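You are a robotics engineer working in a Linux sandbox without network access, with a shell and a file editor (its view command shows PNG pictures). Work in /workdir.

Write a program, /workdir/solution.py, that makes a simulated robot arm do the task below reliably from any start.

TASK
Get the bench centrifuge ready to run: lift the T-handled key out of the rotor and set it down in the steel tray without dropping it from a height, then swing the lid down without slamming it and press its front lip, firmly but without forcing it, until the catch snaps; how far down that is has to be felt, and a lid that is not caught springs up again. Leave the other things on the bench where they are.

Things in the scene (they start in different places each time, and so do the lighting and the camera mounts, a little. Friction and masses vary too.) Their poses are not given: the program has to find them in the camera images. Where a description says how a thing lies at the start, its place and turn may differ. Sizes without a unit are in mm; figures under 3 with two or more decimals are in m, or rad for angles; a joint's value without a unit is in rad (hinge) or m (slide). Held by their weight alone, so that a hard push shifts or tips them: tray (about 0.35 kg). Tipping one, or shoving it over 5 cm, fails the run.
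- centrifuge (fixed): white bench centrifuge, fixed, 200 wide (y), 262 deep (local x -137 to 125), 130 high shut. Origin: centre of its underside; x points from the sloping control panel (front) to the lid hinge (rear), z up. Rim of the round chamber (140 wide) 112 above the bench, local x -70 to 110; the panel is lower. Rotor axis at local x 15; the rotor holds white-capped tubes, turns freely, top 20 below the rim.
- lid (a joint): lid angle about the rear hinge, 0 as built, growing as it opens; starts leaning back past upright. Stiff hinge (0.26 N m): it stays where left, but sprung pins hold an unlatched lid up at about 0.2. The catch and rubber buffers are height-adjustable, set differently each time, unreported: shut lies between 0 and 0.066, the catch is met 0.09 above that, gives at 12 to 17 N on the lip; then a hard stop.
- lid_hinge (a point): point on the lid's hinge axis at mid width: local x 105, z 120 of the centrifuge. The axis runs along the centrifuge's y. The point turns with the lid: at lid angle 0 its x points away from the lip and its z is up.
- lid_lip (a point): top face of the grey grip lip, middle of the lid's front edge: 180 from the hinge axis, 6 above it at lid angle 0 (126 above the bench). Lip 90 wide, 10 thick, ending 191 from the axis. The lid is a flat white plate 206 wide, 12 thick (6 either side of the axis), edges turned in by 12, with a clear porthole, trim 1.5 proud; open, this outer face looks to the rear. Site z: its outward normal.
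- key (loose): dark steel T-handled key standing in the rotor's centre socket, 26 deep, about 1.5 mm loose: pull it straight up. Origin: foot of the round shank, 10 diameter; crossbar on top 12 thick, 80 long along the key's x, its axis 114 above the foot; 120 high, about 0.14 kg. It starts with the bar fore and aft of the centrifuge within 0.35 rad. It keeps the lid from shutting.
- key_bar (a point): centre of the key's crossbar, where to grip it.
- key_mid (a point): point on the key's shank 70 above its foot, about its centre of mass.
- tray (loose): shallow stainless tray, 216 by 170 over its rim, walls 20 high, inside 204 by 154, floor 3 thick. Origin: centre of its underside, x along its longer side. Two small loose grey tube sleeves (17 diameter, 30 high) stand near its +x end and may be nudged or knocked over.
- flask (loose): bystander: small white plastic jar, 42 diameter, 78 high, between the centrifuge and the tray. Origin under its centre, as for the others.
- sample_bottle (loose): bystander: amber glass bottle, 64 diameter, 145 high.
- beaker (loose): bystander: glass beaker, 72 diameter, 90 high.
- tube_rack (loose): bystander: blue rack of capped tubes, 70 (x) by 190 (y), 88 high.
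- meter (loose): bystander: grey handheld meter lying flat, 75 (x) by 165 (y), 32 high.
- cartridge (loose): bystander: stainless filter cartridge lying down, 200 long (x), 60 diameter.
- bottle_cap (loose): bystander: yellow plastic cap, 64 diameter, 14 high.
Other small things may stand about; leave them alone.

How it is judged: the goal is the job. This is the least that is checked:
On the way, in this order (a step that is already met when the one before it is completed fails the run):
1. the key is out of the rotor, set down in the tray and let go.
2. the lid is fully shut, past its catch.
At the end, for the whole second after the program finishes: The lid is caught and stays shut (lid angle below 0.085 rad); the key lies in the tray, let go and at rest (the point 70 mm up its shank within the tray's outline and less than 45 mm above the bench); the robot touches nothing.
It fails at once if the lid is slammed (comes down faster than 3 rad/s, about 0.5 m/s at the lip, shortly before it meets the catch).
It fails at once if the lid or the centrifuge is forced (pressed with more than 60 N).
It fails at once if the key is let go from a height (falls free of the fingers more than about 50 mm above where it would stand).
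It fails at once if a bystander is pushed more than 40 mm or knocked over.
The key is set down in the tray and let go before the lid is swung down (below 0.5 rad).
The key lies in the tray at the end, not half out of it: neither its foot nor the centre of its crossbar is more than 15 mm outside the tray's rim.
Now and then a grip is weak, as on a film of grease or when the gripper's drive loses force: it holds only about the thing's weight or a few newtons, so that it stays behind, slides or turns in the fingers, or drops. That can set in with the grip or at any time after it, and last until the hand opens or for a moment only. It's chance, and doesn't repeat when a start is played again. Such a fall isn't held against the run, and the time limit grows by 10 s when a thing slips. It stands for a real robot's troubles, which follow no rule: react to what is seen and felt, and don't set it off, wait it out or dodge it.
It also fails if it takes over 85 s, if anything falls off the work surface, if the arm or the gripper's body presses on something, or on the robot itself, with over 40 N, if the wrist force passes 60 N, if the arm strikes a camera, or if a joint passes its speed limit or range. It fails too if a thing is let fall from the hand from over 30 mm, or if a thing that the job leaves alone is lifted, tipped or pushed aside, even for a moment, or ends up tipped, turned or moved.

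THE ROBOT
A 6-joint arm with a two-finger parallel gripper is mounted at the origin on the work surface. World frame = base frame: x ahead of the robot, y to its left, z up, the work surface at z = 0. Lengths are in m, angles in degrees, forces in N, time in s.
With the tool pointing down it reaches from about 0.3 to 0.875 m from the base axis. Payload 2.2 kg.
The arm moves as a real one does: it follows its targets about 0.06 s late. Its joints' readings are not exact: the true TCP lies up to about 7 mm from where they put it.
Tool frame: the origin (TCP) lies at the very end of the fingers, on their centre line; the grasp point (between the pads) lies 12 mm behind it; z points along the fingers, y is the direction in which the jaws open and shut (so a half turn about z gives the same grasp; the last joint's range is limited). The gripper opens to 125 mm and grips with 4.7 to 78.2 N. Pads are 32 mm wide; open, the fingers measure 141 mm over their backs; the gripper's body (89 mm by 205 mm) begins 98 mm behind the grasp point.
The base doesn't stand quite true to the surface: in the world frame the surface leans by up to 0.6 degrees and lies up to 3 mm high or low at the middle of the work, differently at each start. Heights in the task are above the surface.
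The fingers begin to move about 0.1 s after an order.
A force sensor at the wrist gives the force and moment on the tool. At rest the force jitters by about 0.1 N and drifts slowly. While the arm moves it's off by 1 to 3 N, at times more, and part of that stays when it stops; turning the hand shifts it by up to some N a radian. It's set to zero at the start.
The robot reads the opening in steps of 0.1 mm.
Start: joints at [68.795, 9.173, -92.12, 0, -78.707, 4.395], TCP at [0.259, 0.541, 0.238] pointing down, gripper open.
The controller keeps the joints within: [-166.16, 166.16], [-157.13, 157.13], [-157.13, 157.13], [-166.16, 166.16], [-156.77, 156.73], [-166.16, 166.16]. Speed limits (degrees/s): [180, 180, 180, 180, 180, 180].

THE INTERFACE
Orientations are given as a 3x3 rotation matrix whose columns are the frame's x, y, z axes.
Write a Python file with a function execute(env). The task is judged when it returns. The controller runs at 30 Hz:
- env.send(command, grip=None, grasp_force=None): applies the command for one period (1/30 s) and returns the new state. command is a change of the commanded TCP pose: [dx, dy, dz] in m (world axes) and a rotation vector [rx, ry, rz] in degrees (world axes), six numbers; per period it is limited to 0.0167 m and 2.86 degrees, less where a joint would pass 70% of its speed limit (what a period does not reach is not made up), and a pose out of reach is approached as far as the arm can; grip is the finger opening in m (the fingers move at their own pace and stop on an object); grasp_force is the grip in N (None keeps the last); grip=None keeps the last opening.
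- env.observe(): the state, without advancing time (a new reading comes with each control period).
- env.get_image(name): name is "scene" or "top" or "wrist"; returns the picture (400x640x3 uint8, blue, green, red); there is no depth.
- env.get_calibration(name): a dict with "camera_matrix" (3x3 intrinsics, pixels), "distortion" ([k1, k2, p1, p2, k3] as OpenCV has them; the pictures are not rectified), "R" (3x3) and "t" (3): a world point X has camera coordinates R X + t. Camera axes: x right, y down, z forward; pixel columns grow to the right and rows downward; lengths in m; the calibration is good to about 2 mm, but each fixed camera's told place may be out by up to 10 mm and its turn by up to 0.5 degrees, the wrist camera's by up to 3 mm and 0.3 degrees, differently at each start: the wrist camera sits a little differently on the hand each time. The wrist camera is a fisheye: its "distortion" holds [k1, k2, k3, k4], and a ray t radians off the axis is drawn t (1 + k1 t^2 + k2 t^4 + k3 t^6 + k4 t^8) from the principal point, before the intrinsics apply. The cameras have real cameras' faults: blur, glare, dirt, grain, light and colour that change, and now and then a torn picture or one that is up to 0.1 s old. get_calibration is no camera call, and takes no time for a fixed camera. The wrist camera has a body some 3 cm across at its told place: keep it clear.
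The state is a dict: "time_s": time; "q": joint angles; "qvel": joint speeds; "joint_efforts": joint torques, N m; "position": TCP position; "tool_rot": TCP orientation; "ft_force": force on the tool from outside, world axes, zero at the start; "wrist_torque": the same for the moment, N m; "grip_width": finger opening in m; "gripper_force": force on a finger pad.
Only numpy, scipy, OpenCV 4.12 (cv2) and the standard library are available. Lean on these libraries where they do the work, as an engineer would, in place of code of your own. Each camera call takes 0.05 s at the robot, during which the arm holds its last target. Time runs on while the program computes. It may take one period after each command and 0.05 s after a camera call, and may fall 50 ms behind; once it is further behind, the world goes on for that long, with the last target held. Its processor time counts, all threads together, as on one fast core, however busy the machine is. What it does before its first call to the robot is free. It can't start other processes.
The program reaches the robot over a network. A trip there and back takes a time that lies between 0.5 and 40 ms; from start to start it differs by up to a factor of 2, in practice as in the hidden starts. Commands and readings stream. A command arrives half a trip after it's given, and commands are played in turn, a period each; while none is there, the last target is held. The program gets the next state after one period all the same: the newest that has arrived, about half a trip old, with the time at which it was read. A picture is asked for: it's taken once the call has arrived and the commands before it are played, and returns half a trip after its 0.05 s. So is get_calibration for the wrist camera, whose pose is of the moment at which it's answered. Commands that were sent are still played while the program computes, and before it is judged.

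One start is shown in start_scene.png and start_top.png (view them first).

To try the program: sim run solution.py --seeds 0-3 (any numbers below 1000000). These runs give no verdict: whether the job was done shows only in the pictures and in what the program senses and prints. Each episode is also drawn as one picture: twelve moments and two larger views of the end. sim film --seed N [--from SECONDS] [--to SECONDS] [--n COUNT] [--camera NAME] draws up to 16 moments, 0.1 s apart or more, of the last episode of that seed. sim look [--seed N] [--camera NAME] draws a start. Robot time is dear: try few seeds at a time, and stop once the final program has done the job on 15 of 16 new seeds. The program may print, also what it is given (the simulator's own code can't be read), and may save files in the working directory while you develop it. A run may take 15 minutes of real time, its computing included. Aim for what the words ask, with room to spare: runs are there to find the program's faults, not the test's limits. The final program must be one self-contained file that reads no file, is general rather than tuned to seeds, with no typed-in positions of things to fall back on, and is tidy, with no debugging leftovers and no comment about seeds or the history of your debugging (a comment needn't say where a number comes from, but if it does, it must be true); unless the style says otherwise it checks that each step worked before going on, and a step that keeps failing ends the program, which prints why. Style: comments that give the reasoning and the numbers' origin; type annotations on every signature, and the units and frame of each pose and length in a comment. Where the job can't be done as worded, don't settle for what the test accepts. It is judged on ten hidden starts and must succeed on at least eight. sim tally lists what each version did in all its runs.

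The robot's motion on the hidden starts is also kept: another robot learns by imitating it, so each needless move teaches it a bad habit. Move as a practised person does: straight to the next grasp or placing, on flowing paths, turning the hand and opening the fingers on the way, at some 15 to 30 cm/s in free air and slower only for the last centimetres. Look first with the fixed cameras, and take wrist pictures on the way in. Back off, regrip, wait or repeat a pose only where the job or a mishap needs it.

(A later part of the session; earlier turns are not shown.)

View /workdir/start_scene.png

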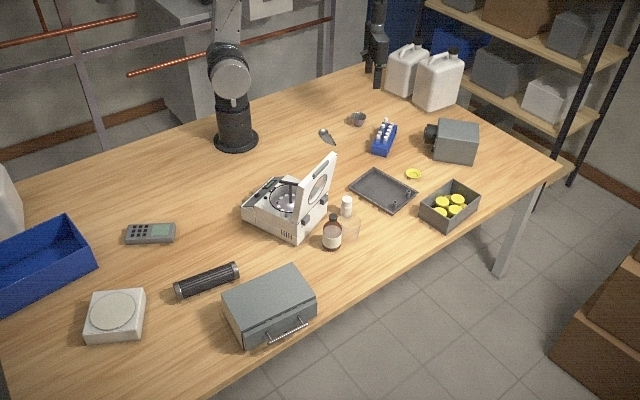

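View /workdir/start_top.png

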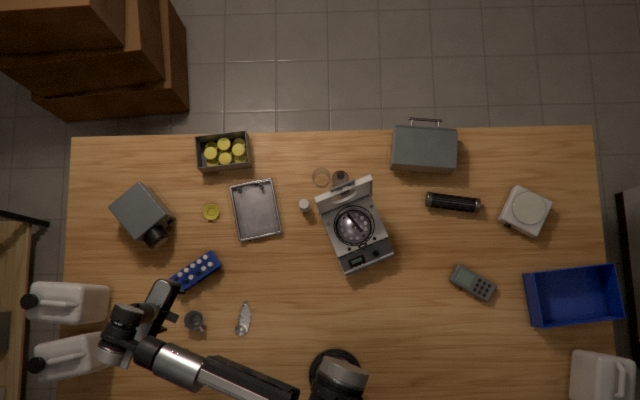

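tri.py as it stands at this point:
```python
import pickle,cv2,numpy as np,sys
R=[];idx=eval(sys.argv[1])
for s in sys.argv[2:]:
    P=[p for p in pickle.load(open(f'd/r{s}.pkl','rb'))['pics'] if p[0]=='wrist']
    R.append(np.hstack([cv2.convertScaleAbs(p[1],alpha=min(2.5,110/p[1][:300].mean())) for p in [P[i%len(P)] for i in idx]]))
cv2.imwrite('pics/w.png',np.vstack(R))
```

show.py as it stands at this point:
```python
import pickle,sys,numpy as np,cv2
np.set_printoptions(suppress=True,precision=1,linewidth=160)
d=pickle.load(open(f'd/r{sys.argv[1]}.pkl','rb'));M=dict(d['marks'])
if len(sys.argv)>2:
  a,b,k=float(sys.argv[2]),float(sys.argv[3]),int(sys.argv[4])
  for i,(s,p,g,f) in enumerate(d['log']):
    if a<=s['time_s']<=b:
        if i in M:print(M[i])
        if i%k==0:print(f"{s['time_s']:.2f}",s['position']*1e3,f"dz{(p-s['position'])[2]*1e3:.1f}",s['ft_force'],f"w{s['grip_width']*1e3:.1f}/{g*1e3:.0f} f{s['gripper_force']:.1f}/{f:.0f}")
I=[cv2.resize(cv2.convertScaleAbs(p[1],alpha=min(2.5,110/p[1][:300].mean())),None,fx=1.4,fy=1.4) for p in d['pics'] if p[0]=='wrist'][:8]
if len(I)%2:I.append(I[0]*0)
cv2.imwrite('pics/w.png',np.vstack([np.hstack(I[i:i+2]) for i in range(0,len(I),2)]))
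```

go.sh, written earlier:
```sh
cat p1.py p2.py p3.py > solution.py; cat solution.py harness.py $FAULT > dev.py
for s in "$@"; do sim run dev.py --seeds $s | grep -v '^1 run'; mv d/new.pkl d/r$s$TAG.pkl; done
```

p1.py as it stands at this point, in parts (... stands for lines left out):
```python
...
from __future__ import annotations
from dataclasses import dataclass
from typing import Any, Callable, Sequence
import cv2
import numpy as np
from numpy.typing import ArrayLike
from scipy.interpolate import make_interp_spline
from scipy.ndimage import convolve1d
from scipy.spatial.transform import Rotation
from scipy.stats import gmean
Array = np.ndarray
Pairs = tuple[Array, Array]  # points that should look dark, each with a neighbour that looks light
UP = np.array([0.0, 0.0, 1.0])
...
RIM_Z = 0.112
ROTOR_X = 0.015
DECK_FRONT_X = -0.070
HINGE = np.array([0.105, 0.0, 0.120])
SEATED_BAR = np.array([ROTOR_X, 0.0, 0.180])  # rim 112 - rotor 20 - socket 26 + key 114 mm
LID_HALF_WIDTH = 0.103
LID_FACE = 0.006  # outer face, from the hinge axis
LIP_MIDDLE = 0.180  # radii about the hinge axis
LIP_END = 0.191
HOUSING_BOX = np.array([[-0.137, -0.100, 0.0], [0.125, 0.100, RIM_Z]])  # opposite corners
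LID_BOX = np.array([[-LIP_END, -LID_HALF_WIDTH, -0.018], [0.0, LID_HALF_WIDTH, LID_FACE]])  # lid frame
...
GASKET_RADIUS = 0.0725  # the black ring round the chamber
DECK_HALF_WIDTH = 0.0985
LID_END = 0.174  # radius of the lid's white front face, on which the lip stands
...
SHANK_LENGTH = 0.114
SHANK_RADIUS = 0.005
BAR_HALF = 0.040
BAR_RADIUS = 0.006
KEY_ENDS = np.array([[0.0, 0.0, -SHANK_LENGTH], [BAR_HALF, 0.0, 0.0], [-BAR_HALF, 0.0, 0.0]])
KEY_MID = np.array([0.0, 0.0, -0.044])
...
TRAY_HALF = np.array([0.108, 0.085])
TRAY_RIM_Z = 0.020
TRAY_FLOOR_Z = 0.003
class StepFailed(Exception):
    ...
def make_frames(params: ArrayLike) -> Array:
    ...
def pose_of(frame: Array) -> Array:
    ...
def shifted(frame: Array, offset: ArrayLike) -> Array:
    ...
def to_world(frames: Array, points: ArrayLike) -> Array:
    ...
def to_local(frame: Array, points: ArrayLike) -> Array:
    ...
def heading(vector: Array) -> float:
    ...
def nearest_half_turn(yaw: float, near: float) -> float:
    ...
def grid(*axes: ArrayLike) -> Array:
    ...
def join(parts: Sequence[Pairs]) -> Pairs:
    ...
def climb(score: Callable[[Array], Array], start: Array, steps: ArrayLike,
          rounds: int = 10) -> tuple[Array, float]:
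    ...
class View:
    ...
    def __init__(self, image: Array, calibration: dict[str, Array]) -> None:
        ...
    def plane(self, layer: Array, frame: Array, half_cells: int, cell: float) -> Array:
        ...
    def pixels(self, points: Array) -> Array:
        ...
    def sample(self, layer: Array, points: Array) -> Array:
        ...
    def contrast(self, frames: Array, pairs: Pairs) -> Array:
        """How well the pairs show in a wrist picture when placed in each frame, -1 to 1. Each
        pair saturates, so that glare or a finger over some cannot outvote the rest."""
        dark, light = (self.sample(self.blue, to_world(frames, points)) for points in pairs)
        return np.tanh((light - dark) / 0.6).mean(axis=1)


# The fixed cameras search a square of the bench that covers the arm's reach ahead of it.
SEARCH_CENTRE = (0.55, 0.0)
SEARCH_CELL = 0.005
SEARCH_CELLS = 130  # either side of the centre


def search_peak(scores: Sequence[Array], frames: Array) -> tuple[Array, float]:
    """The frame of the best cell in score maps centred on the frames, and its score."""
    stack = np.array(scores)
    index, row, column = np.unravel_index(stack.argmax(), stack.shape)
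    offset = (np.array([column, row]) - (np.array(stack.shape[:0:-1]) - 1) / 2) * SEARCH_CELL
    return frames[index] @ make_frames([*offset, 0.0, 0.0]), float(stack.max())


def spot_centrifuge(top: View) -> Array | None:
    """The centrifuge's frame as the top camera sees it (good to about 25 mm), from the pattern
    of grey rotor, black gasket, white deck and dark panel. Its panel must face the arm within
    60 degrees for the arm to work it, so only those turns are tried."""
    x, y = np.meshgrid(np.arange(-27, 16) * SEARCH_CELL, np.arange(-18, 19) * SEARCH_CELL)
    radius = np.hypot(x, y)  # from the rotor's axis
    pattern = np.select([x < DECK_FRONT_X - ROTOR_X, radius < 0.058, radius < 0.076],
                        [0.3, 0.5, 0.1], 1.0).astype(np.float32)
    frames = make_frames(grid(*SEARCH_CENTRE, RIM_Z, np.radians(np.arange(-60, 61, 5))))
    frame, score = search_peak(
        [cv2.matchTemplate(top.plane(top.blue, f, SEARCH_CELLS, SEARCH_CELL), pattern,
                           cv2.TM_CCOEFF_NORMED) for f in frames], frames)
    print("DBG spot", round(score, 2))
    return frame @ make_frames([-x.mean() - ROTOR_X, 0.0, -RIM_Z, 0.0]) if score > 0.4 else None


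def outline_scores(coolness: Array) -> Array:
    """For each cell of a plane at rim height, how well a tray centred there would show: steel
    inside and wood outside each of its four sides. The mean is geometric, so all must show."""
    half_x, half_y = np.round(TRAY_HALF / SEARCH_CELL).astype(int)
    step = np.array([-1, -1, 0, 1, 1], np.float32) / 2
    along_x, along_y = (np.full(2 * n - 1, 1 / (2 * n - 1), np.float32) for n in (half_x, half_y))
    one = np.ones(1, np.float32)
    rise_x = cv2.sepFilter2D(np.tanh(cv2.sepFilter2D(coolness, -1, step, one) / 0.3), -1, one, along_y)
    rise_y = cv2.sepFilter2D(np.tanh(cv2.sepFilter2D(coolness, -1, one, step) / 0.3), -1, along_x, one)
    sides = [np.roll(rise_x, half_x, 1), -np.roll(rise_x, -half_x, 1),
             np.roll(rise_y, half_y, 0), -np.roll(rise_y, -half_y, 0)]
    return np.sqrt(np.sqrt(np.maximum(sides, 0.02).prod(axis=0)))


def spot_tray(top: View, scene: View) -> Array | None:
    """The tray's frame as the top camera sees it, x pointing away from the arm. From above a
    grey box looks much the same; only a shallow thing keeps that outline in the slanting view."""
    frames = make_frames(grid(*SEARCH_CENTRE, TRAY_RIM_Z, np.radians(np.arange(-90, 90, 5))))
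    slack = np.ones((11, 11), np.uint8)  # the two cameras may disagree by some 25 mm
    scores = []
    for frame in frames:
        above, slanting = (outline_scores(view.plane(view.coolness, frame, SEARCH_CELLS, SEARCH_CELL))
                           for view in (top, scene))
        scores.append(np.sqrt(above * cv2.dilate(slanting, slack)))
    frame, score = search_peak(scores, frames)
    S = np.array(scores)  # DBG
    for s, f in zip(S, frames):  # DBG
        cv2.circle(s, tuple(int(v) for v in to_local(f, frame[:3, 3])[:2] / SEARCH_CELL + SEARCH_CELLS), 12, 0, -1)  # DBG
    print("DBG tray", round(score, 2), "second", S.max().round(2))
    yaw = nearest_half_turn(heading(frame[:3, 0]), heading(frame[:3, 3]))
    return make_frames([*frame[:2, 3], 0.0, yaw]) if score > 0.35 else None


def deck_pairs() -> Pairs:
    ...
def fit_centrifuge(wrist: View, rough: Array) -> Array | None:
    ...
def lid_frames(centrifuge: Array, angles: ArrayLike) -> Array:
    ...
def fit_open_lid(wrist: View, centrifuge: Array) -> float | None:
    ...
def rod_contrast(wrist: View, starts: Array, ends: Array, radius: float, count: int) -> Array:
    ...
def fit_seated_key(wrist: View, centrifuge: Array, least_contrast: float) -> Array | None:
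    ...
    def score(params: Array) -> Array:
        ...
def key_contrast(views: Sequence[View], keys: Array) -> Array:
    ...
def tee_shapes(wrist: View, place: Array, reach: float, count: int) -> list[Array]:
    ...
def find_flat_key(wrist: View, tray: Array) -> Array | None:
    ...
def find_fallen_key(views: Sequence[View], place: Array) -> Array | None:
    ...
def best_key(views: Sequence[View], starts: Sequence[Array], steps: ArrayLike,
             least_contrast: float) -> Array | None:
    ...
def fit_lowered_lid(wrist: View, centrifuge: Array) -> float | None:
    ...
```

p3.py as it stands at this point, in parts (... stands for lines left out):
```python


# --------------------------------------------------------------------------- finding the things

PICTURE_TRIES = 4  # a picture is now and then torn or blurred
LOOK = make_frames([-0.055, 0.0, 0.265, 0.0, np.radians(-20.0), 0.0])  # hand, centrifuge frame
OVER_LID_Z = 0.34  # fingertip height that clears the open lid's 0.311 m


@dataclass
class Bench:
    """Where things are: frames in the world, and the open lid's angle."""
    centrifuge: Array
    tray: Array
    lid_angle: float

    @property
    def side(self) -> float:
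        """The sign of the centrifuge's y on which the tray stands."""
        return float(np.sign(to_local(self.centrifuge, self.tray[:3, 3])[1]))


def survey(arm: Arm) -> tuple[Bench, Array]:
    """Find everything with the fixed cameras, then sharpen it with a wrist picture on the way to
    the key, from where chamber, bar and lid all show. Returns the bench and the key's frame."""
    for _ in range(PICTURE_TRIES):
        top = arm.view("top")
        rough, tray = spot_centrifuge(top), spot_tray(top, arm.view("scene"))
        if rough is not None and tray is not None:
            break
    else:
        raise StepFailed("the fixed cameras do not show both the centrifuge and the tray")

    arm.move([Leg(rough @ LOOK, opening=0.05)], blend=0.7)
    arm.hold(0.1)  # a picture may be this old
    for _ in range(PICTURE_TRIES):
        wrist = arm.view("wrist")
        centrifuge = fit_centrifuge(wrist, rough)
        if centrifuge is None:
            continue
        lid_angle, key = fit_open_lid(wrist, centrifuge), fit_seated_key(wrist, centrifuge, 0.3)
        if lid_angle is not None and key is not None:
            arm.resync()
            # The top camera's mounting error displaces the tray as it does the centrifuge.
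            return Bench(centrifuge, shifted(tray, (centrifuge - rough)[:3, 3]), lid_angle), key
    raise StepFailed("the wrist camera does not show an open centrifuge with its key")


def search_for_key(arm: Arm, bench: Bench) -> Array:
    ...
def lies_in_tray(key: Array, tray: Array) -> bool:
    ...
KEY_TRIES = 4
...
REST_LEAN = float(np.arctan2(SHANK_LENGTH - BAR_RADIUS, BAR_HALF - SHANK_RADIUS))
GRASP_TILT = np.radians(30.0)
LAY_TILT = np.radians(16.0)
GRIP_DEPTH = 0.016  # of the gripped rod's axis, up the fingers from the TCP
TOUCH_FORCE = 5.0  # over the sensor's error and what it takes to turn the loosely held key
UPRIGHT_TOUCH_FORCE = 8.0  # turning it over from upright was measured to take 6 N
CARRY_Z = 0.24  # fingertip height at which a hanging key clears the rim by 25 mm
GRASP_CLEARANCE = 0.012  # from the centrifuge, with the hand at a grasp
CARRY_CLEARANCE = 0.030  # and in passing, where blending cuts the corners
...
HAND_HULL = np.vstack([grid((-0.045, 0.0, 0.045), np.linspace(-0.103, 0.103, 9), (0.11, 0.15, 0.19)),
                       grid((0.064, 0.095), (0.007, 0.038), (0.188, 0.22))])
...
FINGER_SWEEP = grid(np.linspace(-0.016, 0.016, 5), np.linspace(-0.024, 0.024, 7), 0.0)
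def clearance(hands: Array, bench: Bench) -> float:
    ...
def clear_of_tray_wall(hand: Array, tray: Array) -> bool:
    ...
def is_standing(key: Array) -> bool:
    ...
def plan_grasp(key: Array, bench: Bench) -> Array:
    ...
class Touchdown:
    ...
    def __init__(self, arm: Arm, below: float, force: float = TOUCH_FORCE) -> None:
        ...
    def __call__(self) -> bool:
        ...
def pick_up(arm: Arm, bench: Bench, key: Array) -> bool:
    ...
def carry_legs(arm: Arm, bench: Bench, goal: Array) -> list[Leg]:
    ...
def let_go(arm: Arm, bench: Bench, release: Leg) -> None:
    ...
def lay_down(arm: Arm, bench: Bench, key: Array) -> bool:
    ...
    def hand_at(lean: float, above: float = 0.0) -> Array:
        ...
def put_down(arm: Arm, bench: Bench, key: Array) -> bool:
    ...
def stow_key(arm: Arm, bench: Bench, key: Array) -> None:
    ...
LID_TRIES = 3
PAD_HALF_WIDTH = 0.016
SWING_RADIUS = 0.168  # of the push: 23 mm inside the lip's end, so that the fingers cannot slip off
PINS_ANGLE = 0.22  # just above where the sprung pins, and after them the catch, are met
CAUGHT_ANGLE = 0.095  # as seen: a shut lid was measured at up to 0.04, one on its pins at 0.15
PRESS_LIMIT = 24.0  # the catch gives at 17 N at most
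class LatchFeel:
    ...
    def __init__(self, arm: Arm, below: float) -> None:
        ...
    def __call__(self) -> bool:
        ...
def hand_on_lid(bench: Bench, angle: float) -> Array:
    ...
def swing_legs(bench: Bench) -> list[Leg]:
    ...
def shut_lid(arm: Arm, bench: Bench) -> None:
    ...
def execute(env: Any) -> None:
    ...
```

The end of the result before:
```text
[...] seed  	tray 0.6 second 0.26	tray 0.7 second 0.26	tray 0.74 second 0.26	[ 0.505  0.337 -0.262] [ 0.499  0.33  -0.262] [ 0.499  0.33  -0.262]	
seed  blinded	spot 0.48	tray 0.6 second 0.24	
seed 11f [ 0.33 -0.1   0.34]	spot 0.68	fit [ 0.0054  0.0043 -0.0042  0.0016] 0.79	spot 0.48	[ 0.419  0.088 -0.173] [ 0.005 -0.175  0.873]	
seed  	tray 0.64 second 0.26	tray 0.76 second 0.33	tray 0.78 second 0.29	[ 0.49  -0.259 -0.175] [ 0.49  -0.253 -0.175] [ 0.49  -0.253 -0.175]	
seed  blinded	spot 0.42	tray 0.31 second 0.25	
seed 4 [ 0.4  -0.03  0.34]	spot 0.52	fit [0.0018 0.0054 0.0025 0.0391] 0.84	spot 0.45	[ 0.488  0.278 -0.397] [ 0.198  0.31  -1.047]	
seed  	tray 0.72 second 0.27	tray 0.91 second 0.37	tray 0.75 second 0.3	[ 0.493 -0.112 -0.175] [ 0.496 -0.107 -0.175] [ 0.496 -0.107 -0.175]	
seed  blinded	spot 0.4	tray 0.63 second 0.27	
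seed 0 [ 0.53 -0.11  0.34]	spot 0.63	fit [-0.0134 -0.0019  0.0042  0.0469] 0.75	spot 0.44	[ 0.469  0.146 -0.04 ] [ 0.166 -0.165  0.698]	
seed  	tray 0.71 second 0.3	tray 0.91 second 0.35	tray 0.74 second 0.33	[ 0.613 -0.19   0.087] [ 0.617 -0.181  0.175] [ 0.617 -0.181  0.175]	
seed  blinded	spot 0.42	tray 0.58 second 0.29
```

```bash
cd /workdir; cat > t4.py <<'E'
exec(''.join(l for l in open('p1.py') if 'DBG' not in l))
import pickle
np.set_printoptions(linewidth=250,precision=1,suppress=True)
D=[];M=[]
for s in (0,1,2,3,4,6,7,8,9,10,11,12,13,'14x',107,'6b','10e','9c','13d','11f'):
    P=pickle.load(open(f'd/r{s}.pkl','rb'))['pics'];V=[View(p[1],p[2]) for p in P];c0=spot_centrifuge(V[0]);c=fit_centrifuge(V[2],c0);c[:3,3]=c0[:3,3]
    if not isinstance(s,str):D.append((s,V[0],c));M.append(V[0].plane(V[0].blue,c@make_frames([.015,0,.112,0]),34,.005))
    W=[v for v,p in zip(V,P) if p[0]=='wrist' and p[3]['position'][2]>.32 and p[3]['position'][0]<.48 and abs(p[3]['position'][1])<.12]
    if W:D.append((f'w{s}',W[0],c))
if len(__import__('sys').argv)>1:
  M=np.mean(M,0);M-=M.max();print(M[34]);print(M[28]);print(M[18]);print(M[:,34]);print(M[:,12])
def run(name,pat,pre,x):
    o=[]
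    for s,v,c in D:
        fr=make_frames(grid(*SEARCH_CENTRE,RIM_Z,np.radians(np.arange(-60,61,5))));S=np.array([cv2.matchTemplate(pre(v.plane(v.blue,f,130,.005)),pat,cv2.TM_CCOEFF_NORMED) for f in fr]);m=np.zeros(S.shape,'u1')
        for mm,f in zip(m,fr):cv2.circle(mm,tuple(int(k) for k in to_local(f,to_world(c,[.015+x.mean(),0,0]))[:2]/.005+(np.array(mm.shape[::-1])-1)/2),8,1,-1)
        o.append(f"{s}:{S[m>0].max():.2f}/{S[m==0].max():.2f}")
    print(name,*o)
x,y=np.meshgrid(np.arange(-28,17)*.005,np.arange(-23,24)*.005);r=np.hypot(x,y)
pat=np.select([abs(y)>.0985,x<-.085,r<.056,r<.076],[-.7,-.8,-.6,-1.],0).astype('f4')
run('plain',pat,lambda a:a,x)
for a,b in((1,4),(1.2,3)):
    pre=lambda i:cv2.GaussianBlur(i,(0,0),a)-cv2.GaussianBlur(i,(0,0),b)
    run(f'dog{a,b}',pre(pat),pre,x)
E
python3 t4.py 1
```

```text
[-0.9 -0.9 -0.8 -0.7 -0.4 -0.3 -0.6 -0.7 -0.7 -0.7 -0.7 -0.7 -0.7 -0.7 -0.8 -0.8 -0.8 -0.6 -0.6 -0.9 -1.  -1.  -0.7 -0.5 -0.4 -0.3 -0.3 -0.3 -0.3 -0.3 -0.4 -0.5 -0.6 -0.8 -0.8 -0.7 -0.6 -0.6 -0.6 -0.7 -0.7 -0.7 -0.7 -0.6 -0.7 -0.8 -0.8 -0.6 -0.6
 -0.7 -0.7 -0.6 -0.4 -0.2 -0.2 -0.2 -0.3 -0.3 -0.3 -0.3 -0.4 -0.3 -0.3 -0.3 -0.4 -0.5 -0.6 -0.6 -0.6]
[-0.9 -0.9 -0.8 -0.6 -0.4 -0.4 -0.7 -1.1 -1.4 -1.5 -1.4 -1.1 -0.9 -0.8 -0.7 -0.8 -0.7 -0.4 -0.1 -0.1 -0.4 -0.7 -0.9 -0.8 -0.6 -0.4 -0.3 -0.2 -0.2 -0.1 -0.1 -0.1 -0.2 -0.2 -0.3 -0.3 -0.3 -0.3 -0.3 -0.3 -0.3 -0.4 -0.6 -0.7 -0.7 -0.7 -0.6 -0.6 -0.5
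 -0.5 -0.5 -0.6 -0.4 -0.2 -0.2 -0.3 -0.3 -0.3 -0.3 -0.3 -0.3 -0.3 -0.2 -0.3 -0.5 -0.6 -0.6 -0.6 -0.6]
[-0.8 -0.8 -0.8 -0.6 -0.3 -0.4 -0.6 -0.7 -0.7 -0.7 -0.7 -0.7 -0.7 -0.7 -0.7 -0.7 -0.6 -0.3 -0.  -0.  -0.  -0.  -0.  -0.  -0.  -0.  -0.  -0.  -0.  -0.  -0.  -0.1 -0.1 -0.1 -0.1 -0.1 -0.1 -0.1 -0.1 -0.1 -0.1 -0.1 -0.2 -0.1 -0.1 -0.1 -0.1 -0.2 -0.2
 -0.3 -0.5 -0.5 -0.3 -0.3 -0.2 -0.2 -0.2 -0.2 -0.2 -0.1 -0.1 -0.1 -0.2 -0.2 -0.3 -0.4 -0.5 -0.6 -0.7]
[-0.7 -0.7 -0.7 -0.8 -0.8 -0.8 -0.9 -0.9 -0.9 -0.9 -1.  -1.  -0.9 -0.7 -0.3 -0.1 -0.  -0.  -0.1 -0.4 -0.7 -0.8 -0.8 -0.7 -0.5 -0.3 -0.3 -0.3 -0.3 -0.2 -0.2 -0.3 -0.4 -0.6 -0.8 -0.8 -0.7 -0.4 -0.2 -0.2 -0.2 -0.2 -0.2 -0.3 -0.5 -0.7 -0.9 -0.8 -0.6
 -0.4 -0.1 -0.   0.  -0.  -0.2 -0.6 -0.8 -0.8 -0.8 -0.8 -0.8 -0.8 -0.8 -0.8 -0.8 -0.7 -0.7 -0.7 -0.7]
[-0.7 -0.7 -0.8 -0.8 -0.8 -0.8 -0.8 -0.8 -0.9 -0.9 -0.9 -1.  -1.  -0.9 -0.8 -0.7 -0.7 -0.7 -0.7 -0.7 -0.7 -0.7 -0.7 -0.7 -0.7 -0.8 -0.8 -0.9 -0.9 -0.8 -0.8 -0.7 -0.7 -0.7 -0.7 -0.7 -0.9 -1.  -1.1 -1.1 -1.1 -1.1 -1.1 -1.1 -1.1 -1.1 -1.1 -1.1 -0.9
 -0.8 -0.7 -0.7 -0.7 -0.7 -0.8 -0.8 -0.9 -0.9 -0.8 -0.8 -0.8 -0.8 -0.8 -0.7 -0.7 -0.7 -0.7 -0.7 -0.7]
plain 0:0.61/0.39 w0:0.51/0.40 1:0.62/0.37 2:0.67/0.51 3:0.58/0.40 4:0.47/0.39 w4:0.44/0.38 6:0.61/0.38 7:0.60/0.39 8:0.57/0.41 9:0.68/0.51 10:0.63/0.39 11:0.67/0.41 12:0.48/0.37 13:0.61/0.45 107:0.56/0.37 w6b:0.52/0.37 w10e:0.48/0.36 w9c:0.46/0.36 w13d:0.41/0.41 w11f:0.45/0.37
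dog(1, 4) 0:0.70/0.39 w0:0.65/0.43 1:0.63/0.45 2:0.72/0.53 3:0.60/0.47 4:0.55/0.38 w4:0.43/0.39 6:0.66/0.38 7:0.67/0.41 8:0.66/0.38 9:0.71/0.60 10:0.71/0.41 11:0.72/0.41 12:0.60/0.44 13:0.67/0.40 107:0.63/0.38 w6b:0.63/0.43 w10e:0.57/0.42 w9c:0.51/0.44 w13d:0.32/0.40 w11f:0.49/0.41
dog(1.2, 3) 0:0.69/0.39 w0:0.61/0.42 1:0.62/0.44 2:0.71/0.51 3:0.59/0.48 4:0.54/0.40 w4:0.41/0.39 6:0.66/0.40 7:0.66/0.42 8:0.65/0.38 9:0.69/0.59 10:0.69/0.40 11:0.71/0.43 12:0.59/0.45 13:0.65/0.41 107:0.62/0.39 w6b:0.61/0.42 w10e:0.53/0.41 w9c:0.49/0.45 w13d:0.31/0.39 w11f:0.46/0.42
```

```bash
cd /workdir; python3 - <<'E'
s=open('p1.py').read()
a=s.index("def spot_centrifuge");b=s.index("def outline_scores")
s=s[:a]+'''def deck_scores(blue: Array) -> Array:
    """For each cell of a plane at rim height, how well the white deck would show round a rotor
    there: against the bench on both sides, the dark panel in front, and each quarter of the
    chamber's dark edge. The mean is geometric, so all must show."""
    turns = np.linspace(-2.7, 2.7, 16).reshape(4, 4)  # the catch hides the rest
    quarters = np.stack([np.cos(turns), np.sin(turns)], -1)
    parts = [(0.070 * quarter, 0.084 * quarter) for quarter in quarters]
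    along, across = np.linspace(-0.07, 0.05, 4), np.linspace(0.065, 0.085, 3)
    for sign in (-1, 1):
        parts += [(grid(along, sign * 0.112), grid(along, sign * 0.088)),
                  (grid(-0.097, sign * across), grid(-0.073, sign * across))]
    margin, size = 24, len(blue)
    padded = np.pad(blue, margin, mode="edge")

    def mean_at(points: Array) -> Array:
        """The mean of the cells at these offsets (m) from each cell."""
        cells = np.round(points / SEARCH_CELL).astype(int) + margin
        return sum(padded[row:row + size, column:column + size] for column, row in cells) / len(cells)

    contrasts = np.tanh([(mean_at(light) - mean_at(dark)) / 0.4 for dark, light in parts])
    return np.maximum(contrasts, 0.01).prod(axis=0) ** (1 / len(parts))


def spot_centrifuge(above: View) -> Array | None:
    """The centrifuge's frame as seen from above, good to about 25 mm with the top camera. Its panel
    must face the arm within 60 degrees for the arm to work it, so only those turns are tried."""
    frames = make_frames(grid(*SEARCH_CENTRE, RIM_Z, np.radians(np.arange(-60, 61, 5))))
    scores = [deck_scores(above.plane(above.blue, f, SEARCH_CELLS, SEARCH_CELL)) for f in frames]
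    frame, score = search_peak(scores, frames)
    S = np.array(scores)  # DBG
    for s, f in zip(S, frames):  # DBG
        cv2.circle(s, tuple(int(v) for v in to_local(f, frame[:3, 3])[:2] / SEARCH_CELL + SEARCH_CELLS), 8, 0, -1)  # DBG
    print("DBG spot", round(score, 2), "second", S.max().round(2))
    return frame @ make_frames([-ROTOR_X, 0.0, -RIM_Z, 0.0]) if score > 0.6 else None


'''+s[b:]
open('p1n.py','w').write(s)
E
cat > t5.py <<'E'
import p1,pickle,time,io,contextlib
from p1n import *
cv2.setNumThreads(1)
for s in (0,1,2,3,4,6,7,8,9,10,11,12,13,'14x',107,'6b','10e','9c','13d','11f'):
    P=pickle.load(open(f'd/r{s}.pkl','rb'))['pics'];V=[View(p[1],p[2]) for p in P]
    with contextlib.redirect_stdout(io.StringIO()):c0=p1.spot_centrifuge(V[0]);c=p1.fit_centrifuge(V[2],c0)
    W=[v for v,p in zip(V,P) if p[0]=='wrist' and p[3]['position'][2]>.32 and p[3]['position'][0]<.48 and abs(p[3]['position'][1])<.12]
    print('seed',s);c0[:3,:3]=c[:3,:3]
    for v,ref in zip([V[0]]+W[:1],(c0,c)):
        t=time.process_time();n=spot_centrifuge(v);print(None if n is None else (pose_of(n)-pose_of(ref))[[0,1,3]].round(3),round(time.process_time()-t,2))
E
python3 t5.py | paste -s | sed 's/seed/\nseed/g; s/DBG //g'
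```

```text

seed 0	spot 0.86 second 0.53	[ 0.005 -0.    -0.047] 0.06	spot 0.89 second 0.55	[ 0.001 -0.001  0.04 ] 0.09	
seed 1	spot 0.83 second 0.34	[0.005 0.001 0.013] 0.06	
seed 2	spot 0.93 second 0.49	[ 0.     0.    -0.002] 0.06	
seed 3	spot 0.87 second 0.44	[0.    0.    0.017] 0.06	
seed 4	spot 0.83 second 0.43	[ 0.005 -0.002 -0.039] 0.06	spot 0.85 second 0.56	[-0.002  0.001  0.048] 0.09	
seed 6	spot 0.86 second 0.52	[0.005 0.005 0.048] 0.07	
seed 7	spot 0.91 second 0.55	[ 0.005 -0.002 -0.014] 0.07	
seed 8	spot 0.87 second 0.47	[ 0.001  0.005 -0.013] 0.06	
seed 9	spot 0.85 second 0.49	[ 0.     0.    -0.027] 0.06	
seed 10	spot 0.88 second 0.54	[ 0.005 -0.001 -0.05 ] 0.07	
seed 11	spot 0.67 second 0.22	[ 0.005 -0.001 -0.002] 0.07	
seed 12	spot 0.89 second 0.53	[ 0.005 -0.002 -0.042] 0.07	
seed 13	spot 0.84 second 0.55	[-0.002 -0.005 -0.03 ] 0.07	
seed 14x	spot 0.91 second 0.49	[0.    0.    0.003] 0.07	
seed 107	spot 0.84 second 0.5	[ 0.003  0.006 -0.064] 0.06	
seed 6b	spot 0.86 second 0.52	[0.005 0.005 0.05 ] 0.06	spot 0.84 second 0.56	[0.004 0.003 0.05 ] 0.09	
seed 10e	spot 0.88 second 0.54	[ 0.005 -0.001 -0.05 ] 0.06	spot 0.89 second 0.5	[-0.002  0.005 -0.05 ] 0.09	
seed 9c	spot 0.85 second 0.49	[ 0.     0.    -0.027] 0.06	spot 0.86 second 0.63	[ 0.003 -0.001 -0.027] 0.08	
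seed 13d	spot 0.84 second 0.55	[-0.002 -0.005 -0.033] 0.06	spot 0.8 second 0.78	[-0.001 -0.001 -0.033] 0.09	
seed 11f	spot 0.67 second 0.22	[ 0.005 -0.001 -0.002] 0.06	spot 0.92 second 0.64	[-0.     0.001 -0.002] 0.09
```

```bash
cd /workdir; mv p1n.py p1.py; python3 - <<'E'
def rep(a,b):
    global s
    assert a in s,a
    s=s.replace(a,b)
s=open('p1.py').read()
rep('''def spot_tray(top: View, scene: View) -> Array | None:
    """The tray's frame as the top camera sees it, x pointing away from the arm. From above a
    grey box looks much the same; only a shallow thing keeps that outline in the slanting view."""''','''def spot_tray(above: View, other: View) -> Array | None:
    """The tray's frame as seen from above, x pointing away from the arm. A grey box looks much
    the same from there; only a shallow thing keeps that outline in the other view too."""''')
rep('''        above, slanting = (outline_scores(view.plane(view.coolness, frame, SEARCH_CELLS, SEARCH_CELL))
                           for view in (top, scene))
        scores.append(np.sqrt(above * cv2.dilate(slanting, slack)))''','''        first, second = (outline_scores(view.plane(view.coolness, frame, SEARCH_CELLS, SEARCH_CELL))
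                         for view in (above, other))
        scores.append(np.sqrt(first * cv2.dilate(second, slack)))''')
rep("yaw]) if score > 0.35 else None","yaw]) if score > 0.42 else None")
rep("# The fixed cameras search a square of the bench that covers the arm's reach ahead of it.","# The first search covers a square of the bench that spans the arm's reach ahead of it.")
open('p1.py','w').write(s)
s=open('p3.py').read()
a=s.index("def survey");b=s.index("    arm.move([Leg(rough @ LOOK")
s=s[:a]+'''def overview(arm: Arm) -> tuple[Array, Array]:
    """Rough frames of the centrifuge and the tray, both measured by one camera. That is the top
    one, unless glare hides something; then the wrist camera looks from above the bench."""
    for _ in range(2):
        top, scene = arm.view("top"), arm.view("scene")
        centrifuge, tray = spot_centrifuge(top), spot_tray(top, scene)
        if centrifuge is not None and tray is not None:
            return centrifuge, tray
    print("The fixed cameras do not show both centrifuge and tray; looking with the wrist camera.")
    arm.move([Leg(VANTAGE)], blend=0.7)
    arm.hold(0.1)
    for other in (top, scene) * 2:
        wrist = arm.view("wrist")
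        centrifuge, tray = spot_centrifuge(wrist), spot_tray(wrist, other)
        if centrifuge is not None and tray is not None:
            return centrifuge, tray
    raise StepFailed("the cameras do not show both the centrifuge and the tray")


def survey(arm: Arm) -> tuple[Bench, Array]:
    """Sharpen the overview with a wrist picture on the way to the key, from where chamber, bar
    and lid all show. Returns the bench and the key's frame."""
    rough, tray = overview(arm)
'''+s[b:]
rep("# The top camera's mounting error displaces","# The overview's camera error displaces")
rep('''open lid's 0.311 m
''','''open lid's 0.311 m
VANTAGE = make_frames([0.36, 0.0, OVER_LID_Z, 0.0])  # hand: the fisheye takes in the reach ahead
''')
open('p3.py','w').write(s)
E
cat > fault.py <<'E'
def _gi(s,n):
    s.im=s.e.get_image(n)
    if n=='top': s.im=np.full_like(s.im,250)
    return s.im
_Env.get_image=_gi
E
(FAULT= bash go.sh 203 206; FAULT=fault.py bash go.sh 103) | grep -v drawn; python3 tri.py 0,-2,-1 203 206 103
```

View /workdir/pics/w.png

```text
seed 203: ran (22.1 s, 0.67 s of it while the program computed)
  peaks (forces smoothed over 0.04 s; joint_speed as a share of its limit): {'wrist_N': 17.39, 'joint_speed': 0.46}
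  printed:
    DBG spot 0.88 second 0.49
    DBG tray 0.31 second 0.27
    DBG spot 0.88 second 0.49
    DBG tray 0.26 second 0.26
    The fixed cameras do not show both centrifuge and tray; looking with the wrist camera.
    DBG spot 0.96 second 0.64
    DBG tray 0.9 second 0.31
    DBG fit [ 0.0009 -0.0029 -0.0008 -0.0344] 0.84
    DBG lid 1.71 0.78 0.26
    DBG bar [0.015  0.0012 0.18   0.17  ] 0.96
    DBG lay 0.0412
    DBG key [(0.84, [0.634, -0.283, 0.008]), (0.22, [0.507, -0.363, 0.008]), (0.2, [0.505, -0.36, 0.008])] [-0.  1.  0.]
    DBG press True 14.1 4.0 -0.003
    DBG shut -0.05 0.71 0.29
    Done: the key lies in the tray and the lid is caught.
seed 206: ran (26.22 s, 0.17 s of it while the program computed)
  peaks (forces smoothed over 0.04 s; joint_speed as a share of its limit): {'wrist_N': 21.01, 'joint_speed': 0.4}
  printed:
    DBG spot 0.87 second 0.42
    DBG tray 0.73 second 0.29
    DBG fit [-0.0018  0.0041 -0.0025 -0.0375] 0.81
    DBG lid 1.63 0.78 0.26
    DBG bar [0.015 0.001 0.18  0.31 ] 0.98
    The key is neither held nor seen in the tray; looking for it.
    DBG bar [0.015  0.0052 0.18   0.31  ] 0.88
    The key is neither held nor seen in the tray; looking for it.
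    DBG bar [0.015  0.0093 0.18   0.355 ] 0.92
    DBG lay 0.0361
    DBG key [(0.91, [0.526, -0.256, 0.006]), (0.47, [0.429, -0.327, 0.006]), (0.14, [0.614, -0.25, 0.007])] [0. 1. 0.]
    DBG press True 17.0 4.5 -0.023
    DBG shut -0.02 0.54 0.09
    Done: the key lies in the tray and the lid is caught.
seed 103: ran (22.32 s, 0.85 s of it while the program computed)
  peaks (forces smoothed over 0.04 s; joint_speed as a share of its limit): {'wrist_N': 14.69, 'joint_speed': 0.24}
  printed:
    DBG spot 0.01 second 0.01
    DBG tray 0.1 second 0.1
    DBG spot 0.01 second 0.01
    DBG tray 0.1 second 0.1
    The fixed cameras do not show both centrifuge and tray; looking with the wrist camera.
    DBG spot 0.89 second 0.65
    DBG tray 0.14 second 0.09
    DBG spot 0.89 second 0.65
    DBG tray 0.68 second 0.27
    DBG fit [-0.0004 -0.0053 -0.002   0.0469] 0.81
    DBG lid 1.71 0.69 0.12
    DBG bar [ 0.015   0.      0.18   -0.0425] 0.98
    DBG lay 0.0416
    DBG key [(0.82, [0.576, 0.273, 0.007]), (0.22, [0.447, 0.315, 0.007]), (0.16, [0.456, 0.302, 0.007])] [0. 1. 0.]
    DBG press True 17.0 4.6 -0.025
    DBG shut -0.045 0.45 0.11
    Done: the key lies in the tray and the lid is caught.
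```

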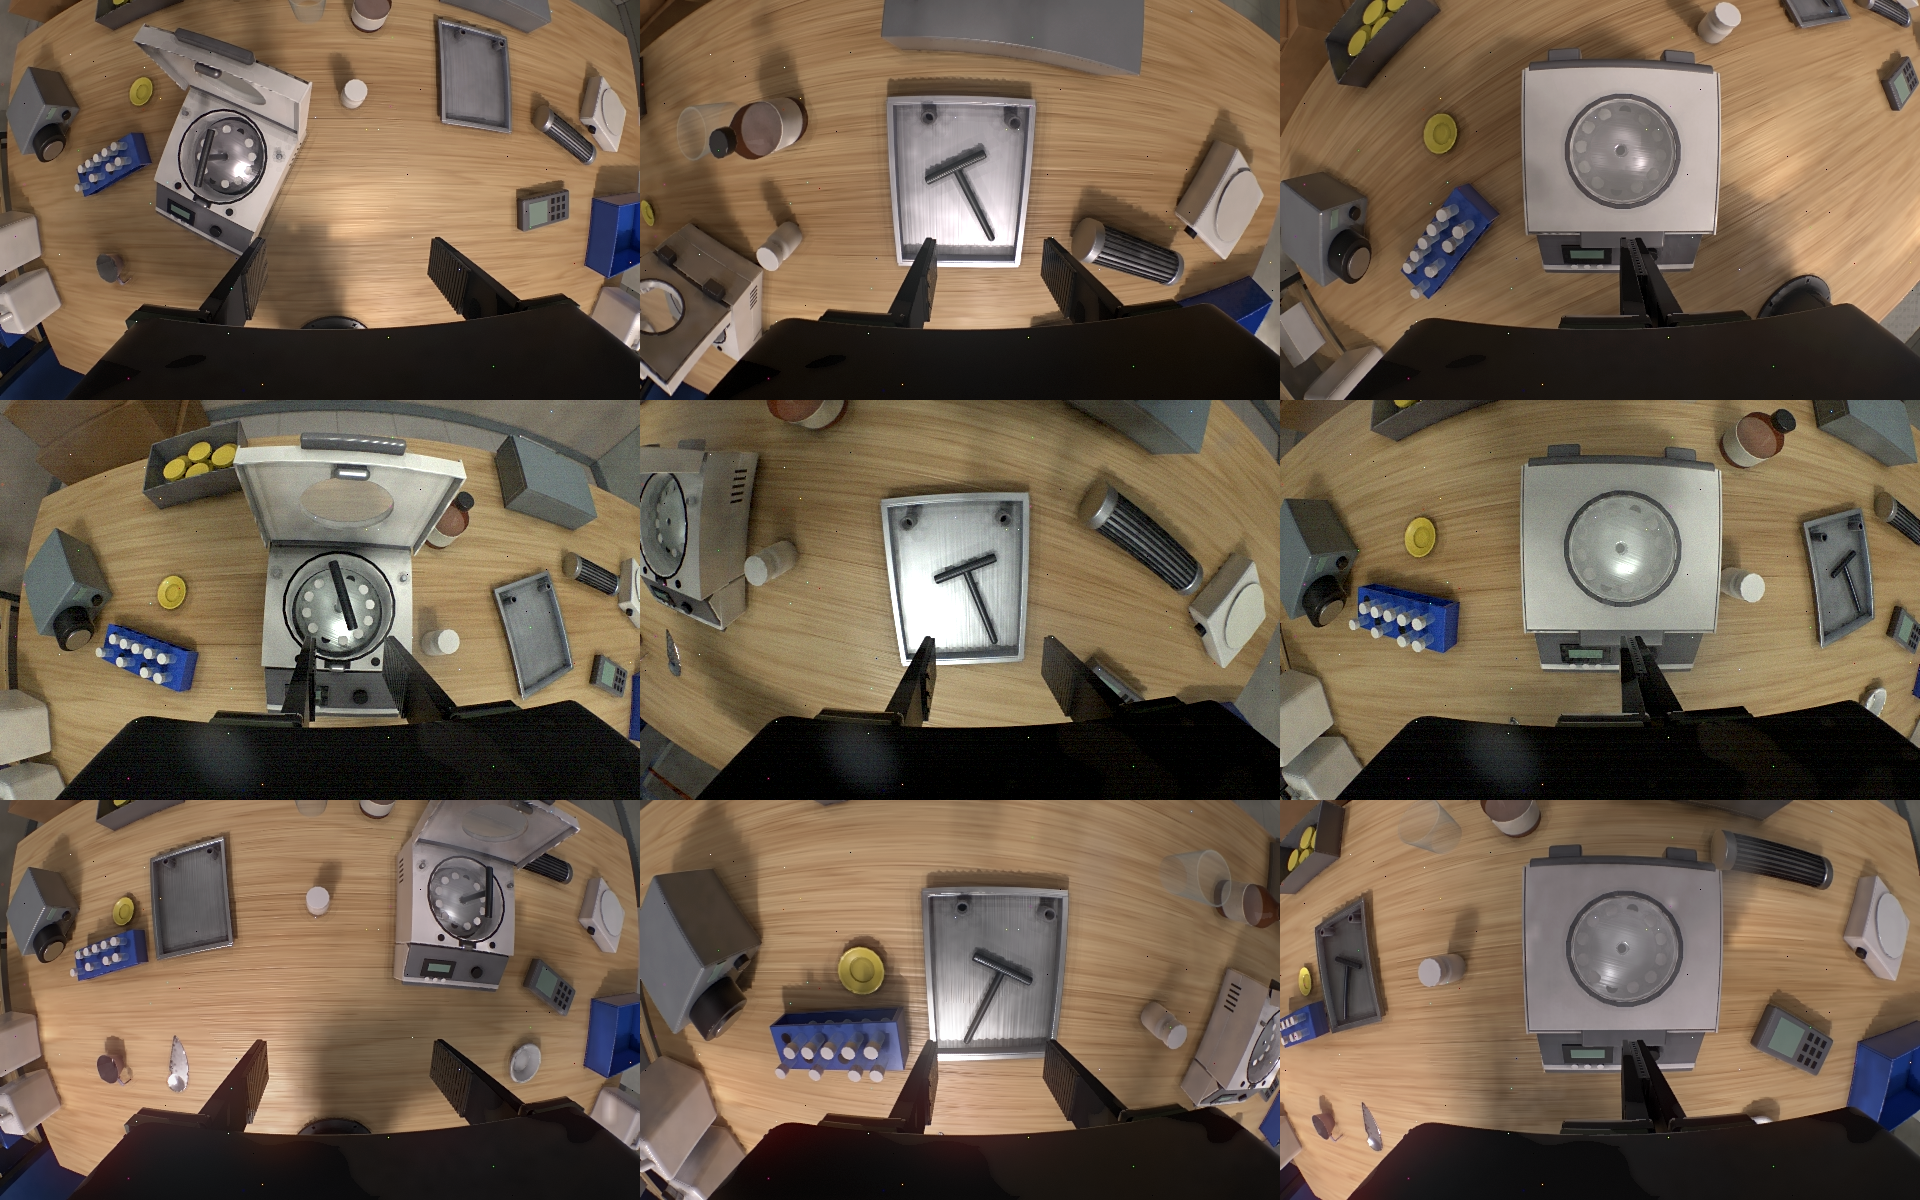

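```bash
cd /workdir; python3 show.py 206 3.6 5.3 1 | awk 'NR>6'; echo; python3 show.py 206 7.9 9.2 2;echo; python3 show.py 206 11.6 13 2; python3 - <<'E'
import pickle,numpy as np
for s in (0,1,2,4,6,7,8,9,10,11,12,13,107,203,103):
    L=[l[0] for l in pickle.load(open(f'd/r{s}.pkl','rb'))['log']];i=next(i for i,o in enumerate(L) if o['gripper_force']>10);F=np.array([o['ft_force'] for o in L[i:i+22]])-L[i-4]['ft_force']
    print(s,F[3].round(1),F[:,2].min().round(1),np.abs(F[:,:2]).max(0).round(1))
E
```

```text
3.82 [546.6 155.1 167.7] dz-10.0 [ 0.   0.3 -1.6] w40.0/40 f0.0/20
3.85 [547.4 155.5 165.5] dz-8.9 [ 0.2  0.3 -1.4] w40.0/40 f0.0/20
3.88 [548.3 156.  164.1] dz-8.2 [ 0.5  0.5 -1.5] w40.0/40 f0.0/20
3.92 [549.2 156.3 163.3] dz-7.8 [ 0.6  0.2 -0.9] w40.0/40 f0.0/20
3.95 [549.9 156.6 162.9] dz-7.7 [ 0.7  0.2 -0.7] w40.0/40 f0.0/20
3.98 [550.4 156.8 163. ] dz-7.8 [ 0.4  0.  -0.8] w40.0/40 f0.0/20
4.02 [550.8 157.  163.3] dz-8.1 [ 0.4  0.  -0.6] w40.0/40 f0.0/20
4.05 [551.1 157.1 163.7] dz-8.5 [ 0.3 -0.  -0.1] w40.0/40 f0.0/20
4.08 [551.4 157.2 164. ] dz-8.9 [ 0.3 -0.1  0.1] w40.0/0 f0.0/20
4.12 [551.5 157.2 164.1] dz-9.0 [ 0.3  0.  -0.1] w40.0/0 f0.0/20
4.15 [551.5 157.1 164. ] dz-8.9 [ 0.1 -0.1 -0.4] w40.0/0 f0.0/20
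4.18 [551.4 157.  163.9] dz-8.8 [ 0.  -0.1 -0.6] w38.0/0 f0.0/20
4.22 [551.4 157.  164. ] dz-8.9 [-0.1 -0.2 -0.5] w32.3/0 f0.0/20
4.25 [551.5 157.  164.2] dz-9.0 [ 0.1 -0.3 -0.4] w25.0/0 f0.0/20
4.28 [551.6 156.9 164.3] dz-9.2 [ 0.6 -2.1  0.5] w16.6/0 f0.0/20
4.32 [551.7 157.  164.4] dz-9.2 [ 0.2 -0.  -0. ] w11.5/0 f20.0/20
4.35 [551.6 157.1 164.4] dz-9.2 [-0.1  0.5 -0.3] w11.5/0 f20.0/20
4.38 [551.7 157.  164.4] dz-9.2 [ 0.2 -0.1 -0.3] w11.5/0 f20.0/20
4.42 [551.7 157.  164.4] dz-9.2 [ 0.3 -0.1 -0.3] w11.5/0 f20.0/20
4.45 [551.6 157.  164.4] dz-9.2 [ 0.2  0.  -0.4] w11.5/0 f20.0/20
4.48 [551.6 157.  164.4] dz-9.2 [ 0.2 -0.1 -0.5] w11.5/0 f20.0/20
4.52 [551.6 157.  164.4] dz-8.9 [ 0.2 -0.1 -0.4] w11.6/0 f16.3/20
4.55 [551.6 157.  164.4] dz-8.5 [ 0.2 -0.  -0.6] w11.8/0 f11.5/20
4.58 [551.6 156.9 164.4] dz-7.8 [ 0.2 -0.  -1. ] w11.8/0 f10.6/20
4.62 [551.5 156.9 164.5] dz-6.7 [ 0.1 -0.  -1.8] w11.8/0 f10.3/20
4.65 [551.3 156.7 164.9] dz-5.4 [ 0.1  0.1 -2.3] w11.8/0 f10.3/20
4.68 [551.  156.5 165.8] dz-4.2 [ 0.2 -0.  -2.4] w11.8/0 f10.3/20
4.72 [550.9 156.2 167.3] dz-3.1 [ 0.5 -0.3 -2.1] w11.6/0 f10.3/20
4.75 [550.9 156.1 169.4] dz-2.3 [ 0.4  0.1 -2.7] w11.6/0 f10.3/20
4.78 [550.9 156.2 172.1] dz-1.8 [ 0.4  0.3 -2.6] w11.5/0 f10.3/20
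4.82 [551.1 156.3 175.4] dz-1.6 [ 0.4  0.2 -2.3] w11.3/0 f10.2/20
4.85 [551.8 156.6 179.4] dz-1.9 [-0.4 -0.5  1.5] w8.7/0 f10.6/20
4.88 [552.9 157.  184.5] dz-2.8 [0.7 0.3 0.4] w4.5/0 f0.0/20
4.92 [553.1 157.1 188.8] dz-3.1 [1.4 1.1 0.2] w2.2/0 f0.0/20
4.95 [552.6 156.9 192.3] dz-3.0 [ 0.1  0.2 -0.7] w1.1/0 f0.0/20
4.98 [552.2 156.8 196. ] dz-3.4 [-0.6 -0.2 -0.6] w0.5/0 f0.0/20
5.02 [552.2 156.8 199.8] dz-4.6 [-0.2 -0.4 -0.4] w0.4/0 f0.0/20
5.05 [552.5 157.  203.5] dz-6.2 [ 0.2 -0.4  0.2] w0.4/0 f0.0/20
5.08 [552.9 157.1 206.7] dz-8.0 [-0.1 -0.5  0.3] w0.4/0 f0.0/20
5.12 [553.1 157.2 209.1] dz-9.6 [ 0.  -0.   0.8] w0.4/0 f0.0/20
5.15 [553.  157.2 210.5] dz-11.0 [0.4 0.  0.7] w0.4/0 f0.0/20
5.18 [552.9 157.2 210.9] dz-11.5 [0.5 0.  0.6] w0.4/0 f0.0/20
5.22 [552.6 157.1 210.6] dz-11.1 [0.8 0.2 0.4] w0.4/0 f0.0/20
5.25 [552.  156.9 209.7] dz-10.0 [ 0.5 -0.2 -0.8] w0.4/1 f0.0/20
5.28 [551.5 156.7 209.2] dz-9.1 [-0.  -0.5 -1.5] w0.4/2 f0.0/20

7.92 [551.8 161.1 164.3] dz-9.2 [ 0.9 -0.1 -0.2] w11.5/0 f20.0/20
7.98 [551.8 161.  164.3] dz-9.2 [ 0.7 -0.4 -0.6] w11.5/0 f20.0/20
8.05 [551.8 161.  164.3] dz-9.2 [ 0.7 -0.4 -0.6] w11.5/0 f20.0/20
8.12 [551.8 161.  164.3] dz-8.9 [ 0.7 -0.3 -0.6] w11.6/0 f15.5/20
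8.18 [551.8 160.9 164.4] dz-7.7 [ 1.  -0.4 -1.5] w11.6/0 f14.3/20
8.25 [551.5 160.8 164.9] dz-5.4 [ 0.7 -0.4 -2.7] w11.6/0 f14.3/20
8.32 [551.2 160.4 167.4] dz-3.2 [ 0.2 -0.4 -2.6] w11.6/0 f14.3/20
8.38 [551.1 160.4 172.1] dz-1.8 [ 0.3 -0.9 -2.8] w11.4/0 f14.3/20
8.45 [552.  160.9 179.5] dz-2.0 [-2.  -0.7  3.7] w7.6/0 f14.5/20
8.52 [553.3 161.5 188.9] dz-3.2 [ 2.1 -0.  -0.2] w1.9/0 f0.0/20
8.58 [552.3 161.1 196. ] dz-3.4 [-0.4 -0.8 -1.2] w0.5/0 f0.0/20
8.65 [552.7 161.3 203.6] dz-6.2 [ 0.6 -0.6 -0.2] w0.4/0 f0.0/20
8.72 [553.2 161.5 209.1] dz-9.7 [0.7 0.  0.8] w0.4/0 f0.0/20
8.78 [553.1 161.5 211. ] dz-11.5 [0.3 0.1 0.8] w0.4/0 f0.0/20
8.85 [552.1 161.2 209.7] dz-10.0 [ 0.3  0.1 -0.9] w0.4/1 f0.0/20
8.92 [551.7 161.  209.5] dz-8.5 [-0.1 -0.1 -0.8] w0.5/4 f0.0/20
8.98 [551.6 160.9 210. ] dz-6.1 [0.7 0.1 0. ] w1.1/11 f0.0/20
9.05 [550.  160.2 210.2] dz-1.7 [-0.1 -0.1 -1.6] w4.2/22 f0.0/20
9.12 [549.4 159.5 214.6] dz-0.2 [ 1.1  0.1 -1.3] w10.7/34 f0.0/20
9.18 [547.8 158.8 221.8] dz-0.9 [ 1.1  0.2 -0.9] w20.5/43 f0.0/20

11.65 [551.9 165.  164.3] dz-9.1 [ 0.9 -1.4 -0.4] w11.6/0 f19.9/20
11.72 [551.9 165.  164.3] dz-8.4 [ 1.1 -1.5 -0.9] w11.6/0 f19.9/20
11.78 [551.7 165.  164.4] dz-6.5 [ 1.9 -1.7 -3.4] w11.6/0 f19.8/20
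11.85 [551.2 164.9 165.4] dz-3.8 [ 2.5 -1.1 -4.3] w11.6/0 f19.7/20
11.92 [551.2 165.1 169.5] dz-2.4 [ 1.1 -0.4 -2.9] w11.6/0 f19.8/20
11.98 [551.3 165.2 175.5] dz-1.7 [ 0.6 -0.3 -2.7] w11.6/0 f19.8/20
12.05 [551.3 165.3 182.6] dz-0.9 [-0.3 -0.2 -3.3] w11.6/0 f19.9/20
12.12 [551.4 165.3 190.8] dz0.4 [ 0.8 -0.1 -2.8] w11.6/0 f19.9/20
12.18 [551.3 165.2 200.2] dz2.0 [ 0.5  0.1 -2.8] w11.6/0 f19.9/20
12.25 [551.1 165.2 211.3] dz2.0 [ 0.   0.9 -2.7] w11.6/0 f19.9/20
12.32 [551.3 163.8 223.2] dz-1.4 [-0.4  1.1 -1.2] w11.6/0 f19.9/20
12.38 [551.6 158.3 233.3] dz-6.6 [-0.1  1.9 -0.7] w11.6/0 f19.9/20
12.45 [551.5 147.3 239.5] dz-10.8 [ 0.3  2.2 -0.9] w11.6/0 f19.9/20
12.52 [551.1 131.2 241.9] dz-12.9 [ 0.1  1.1 -1.4] w11.6/0 f19.9/20
12.58 [550.5 112.2 241.7] dz-12.7 [ 0.8  0.1 -2.3] w11.6/0 f19.9/20
12.65 [549.6  92.8 240.8] dz-11.8 [-0.5  0.1 -2.5] w11.6/0 f19.9/20
12.72 [549.1  73.7 240.4] dz-11.5 [0.6 0.4 0.1] w11.6/0 f19.9/20
12.78 [548.6  54.8 240.4] dz-11.6 [ 0.3 -0.2 -0.8] w11.6/0 f19.9/20
12.85 [548.2  36.1 240.2] dz-12.3 [ 0.1 -0.  -1.7] w11.6/0 f19.9/20
12.92 [547.6  18.1 239.4] dz-13.4 [-0.4  0.6 -1.8] w11.6/0 f19.9/20
12.98 [546.7  -0.2 237.6] dz-14.7 [ 0.7  1.1 -1.4] w11.6/0 f19.8/20
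0 [0.2 0.1 1. ] -3.4 [1.6 0.9]
1 [-0.  -0.5  0.5] -3.9 [2.1 1.5]
2 [0.1 0.2 0.7] -3.5 [2.1 1.5]
4 [-0.   0.   0.8] -3.3 [1.3 1.1]
6 [0.3 0.3 0.7] -3.2 [1.4 1. ]
7 [ 0.2 -0.3 -0.3] -2.8 [1.4 0.6]
8 [0.2 0.1 0.7] -3.6 [1.6 0.9]
9 [0.3 0.3 0.5] -4.0 [2.9 1.5]
10 [0.2 0.4 0.1] -4.0 [1.9 1.6]
11 [0.2 0.2 0.3] -3.2 [1.5 1. ]
12 [0.1 0.1 0.3] -4.2 [1.5 0.9]
13 [ 0.4  0.1 -0.2] -2.7 [1.  0.8]
107 [ 0.1 -0.2  0.4] -3.9 [1.5 0.8]
203 [ 0. -0.  1.] -3.6 [1.5 1.4]
103 [ 0.3 -0.1 -0.5] -2.8 [0.8 0.7]
```

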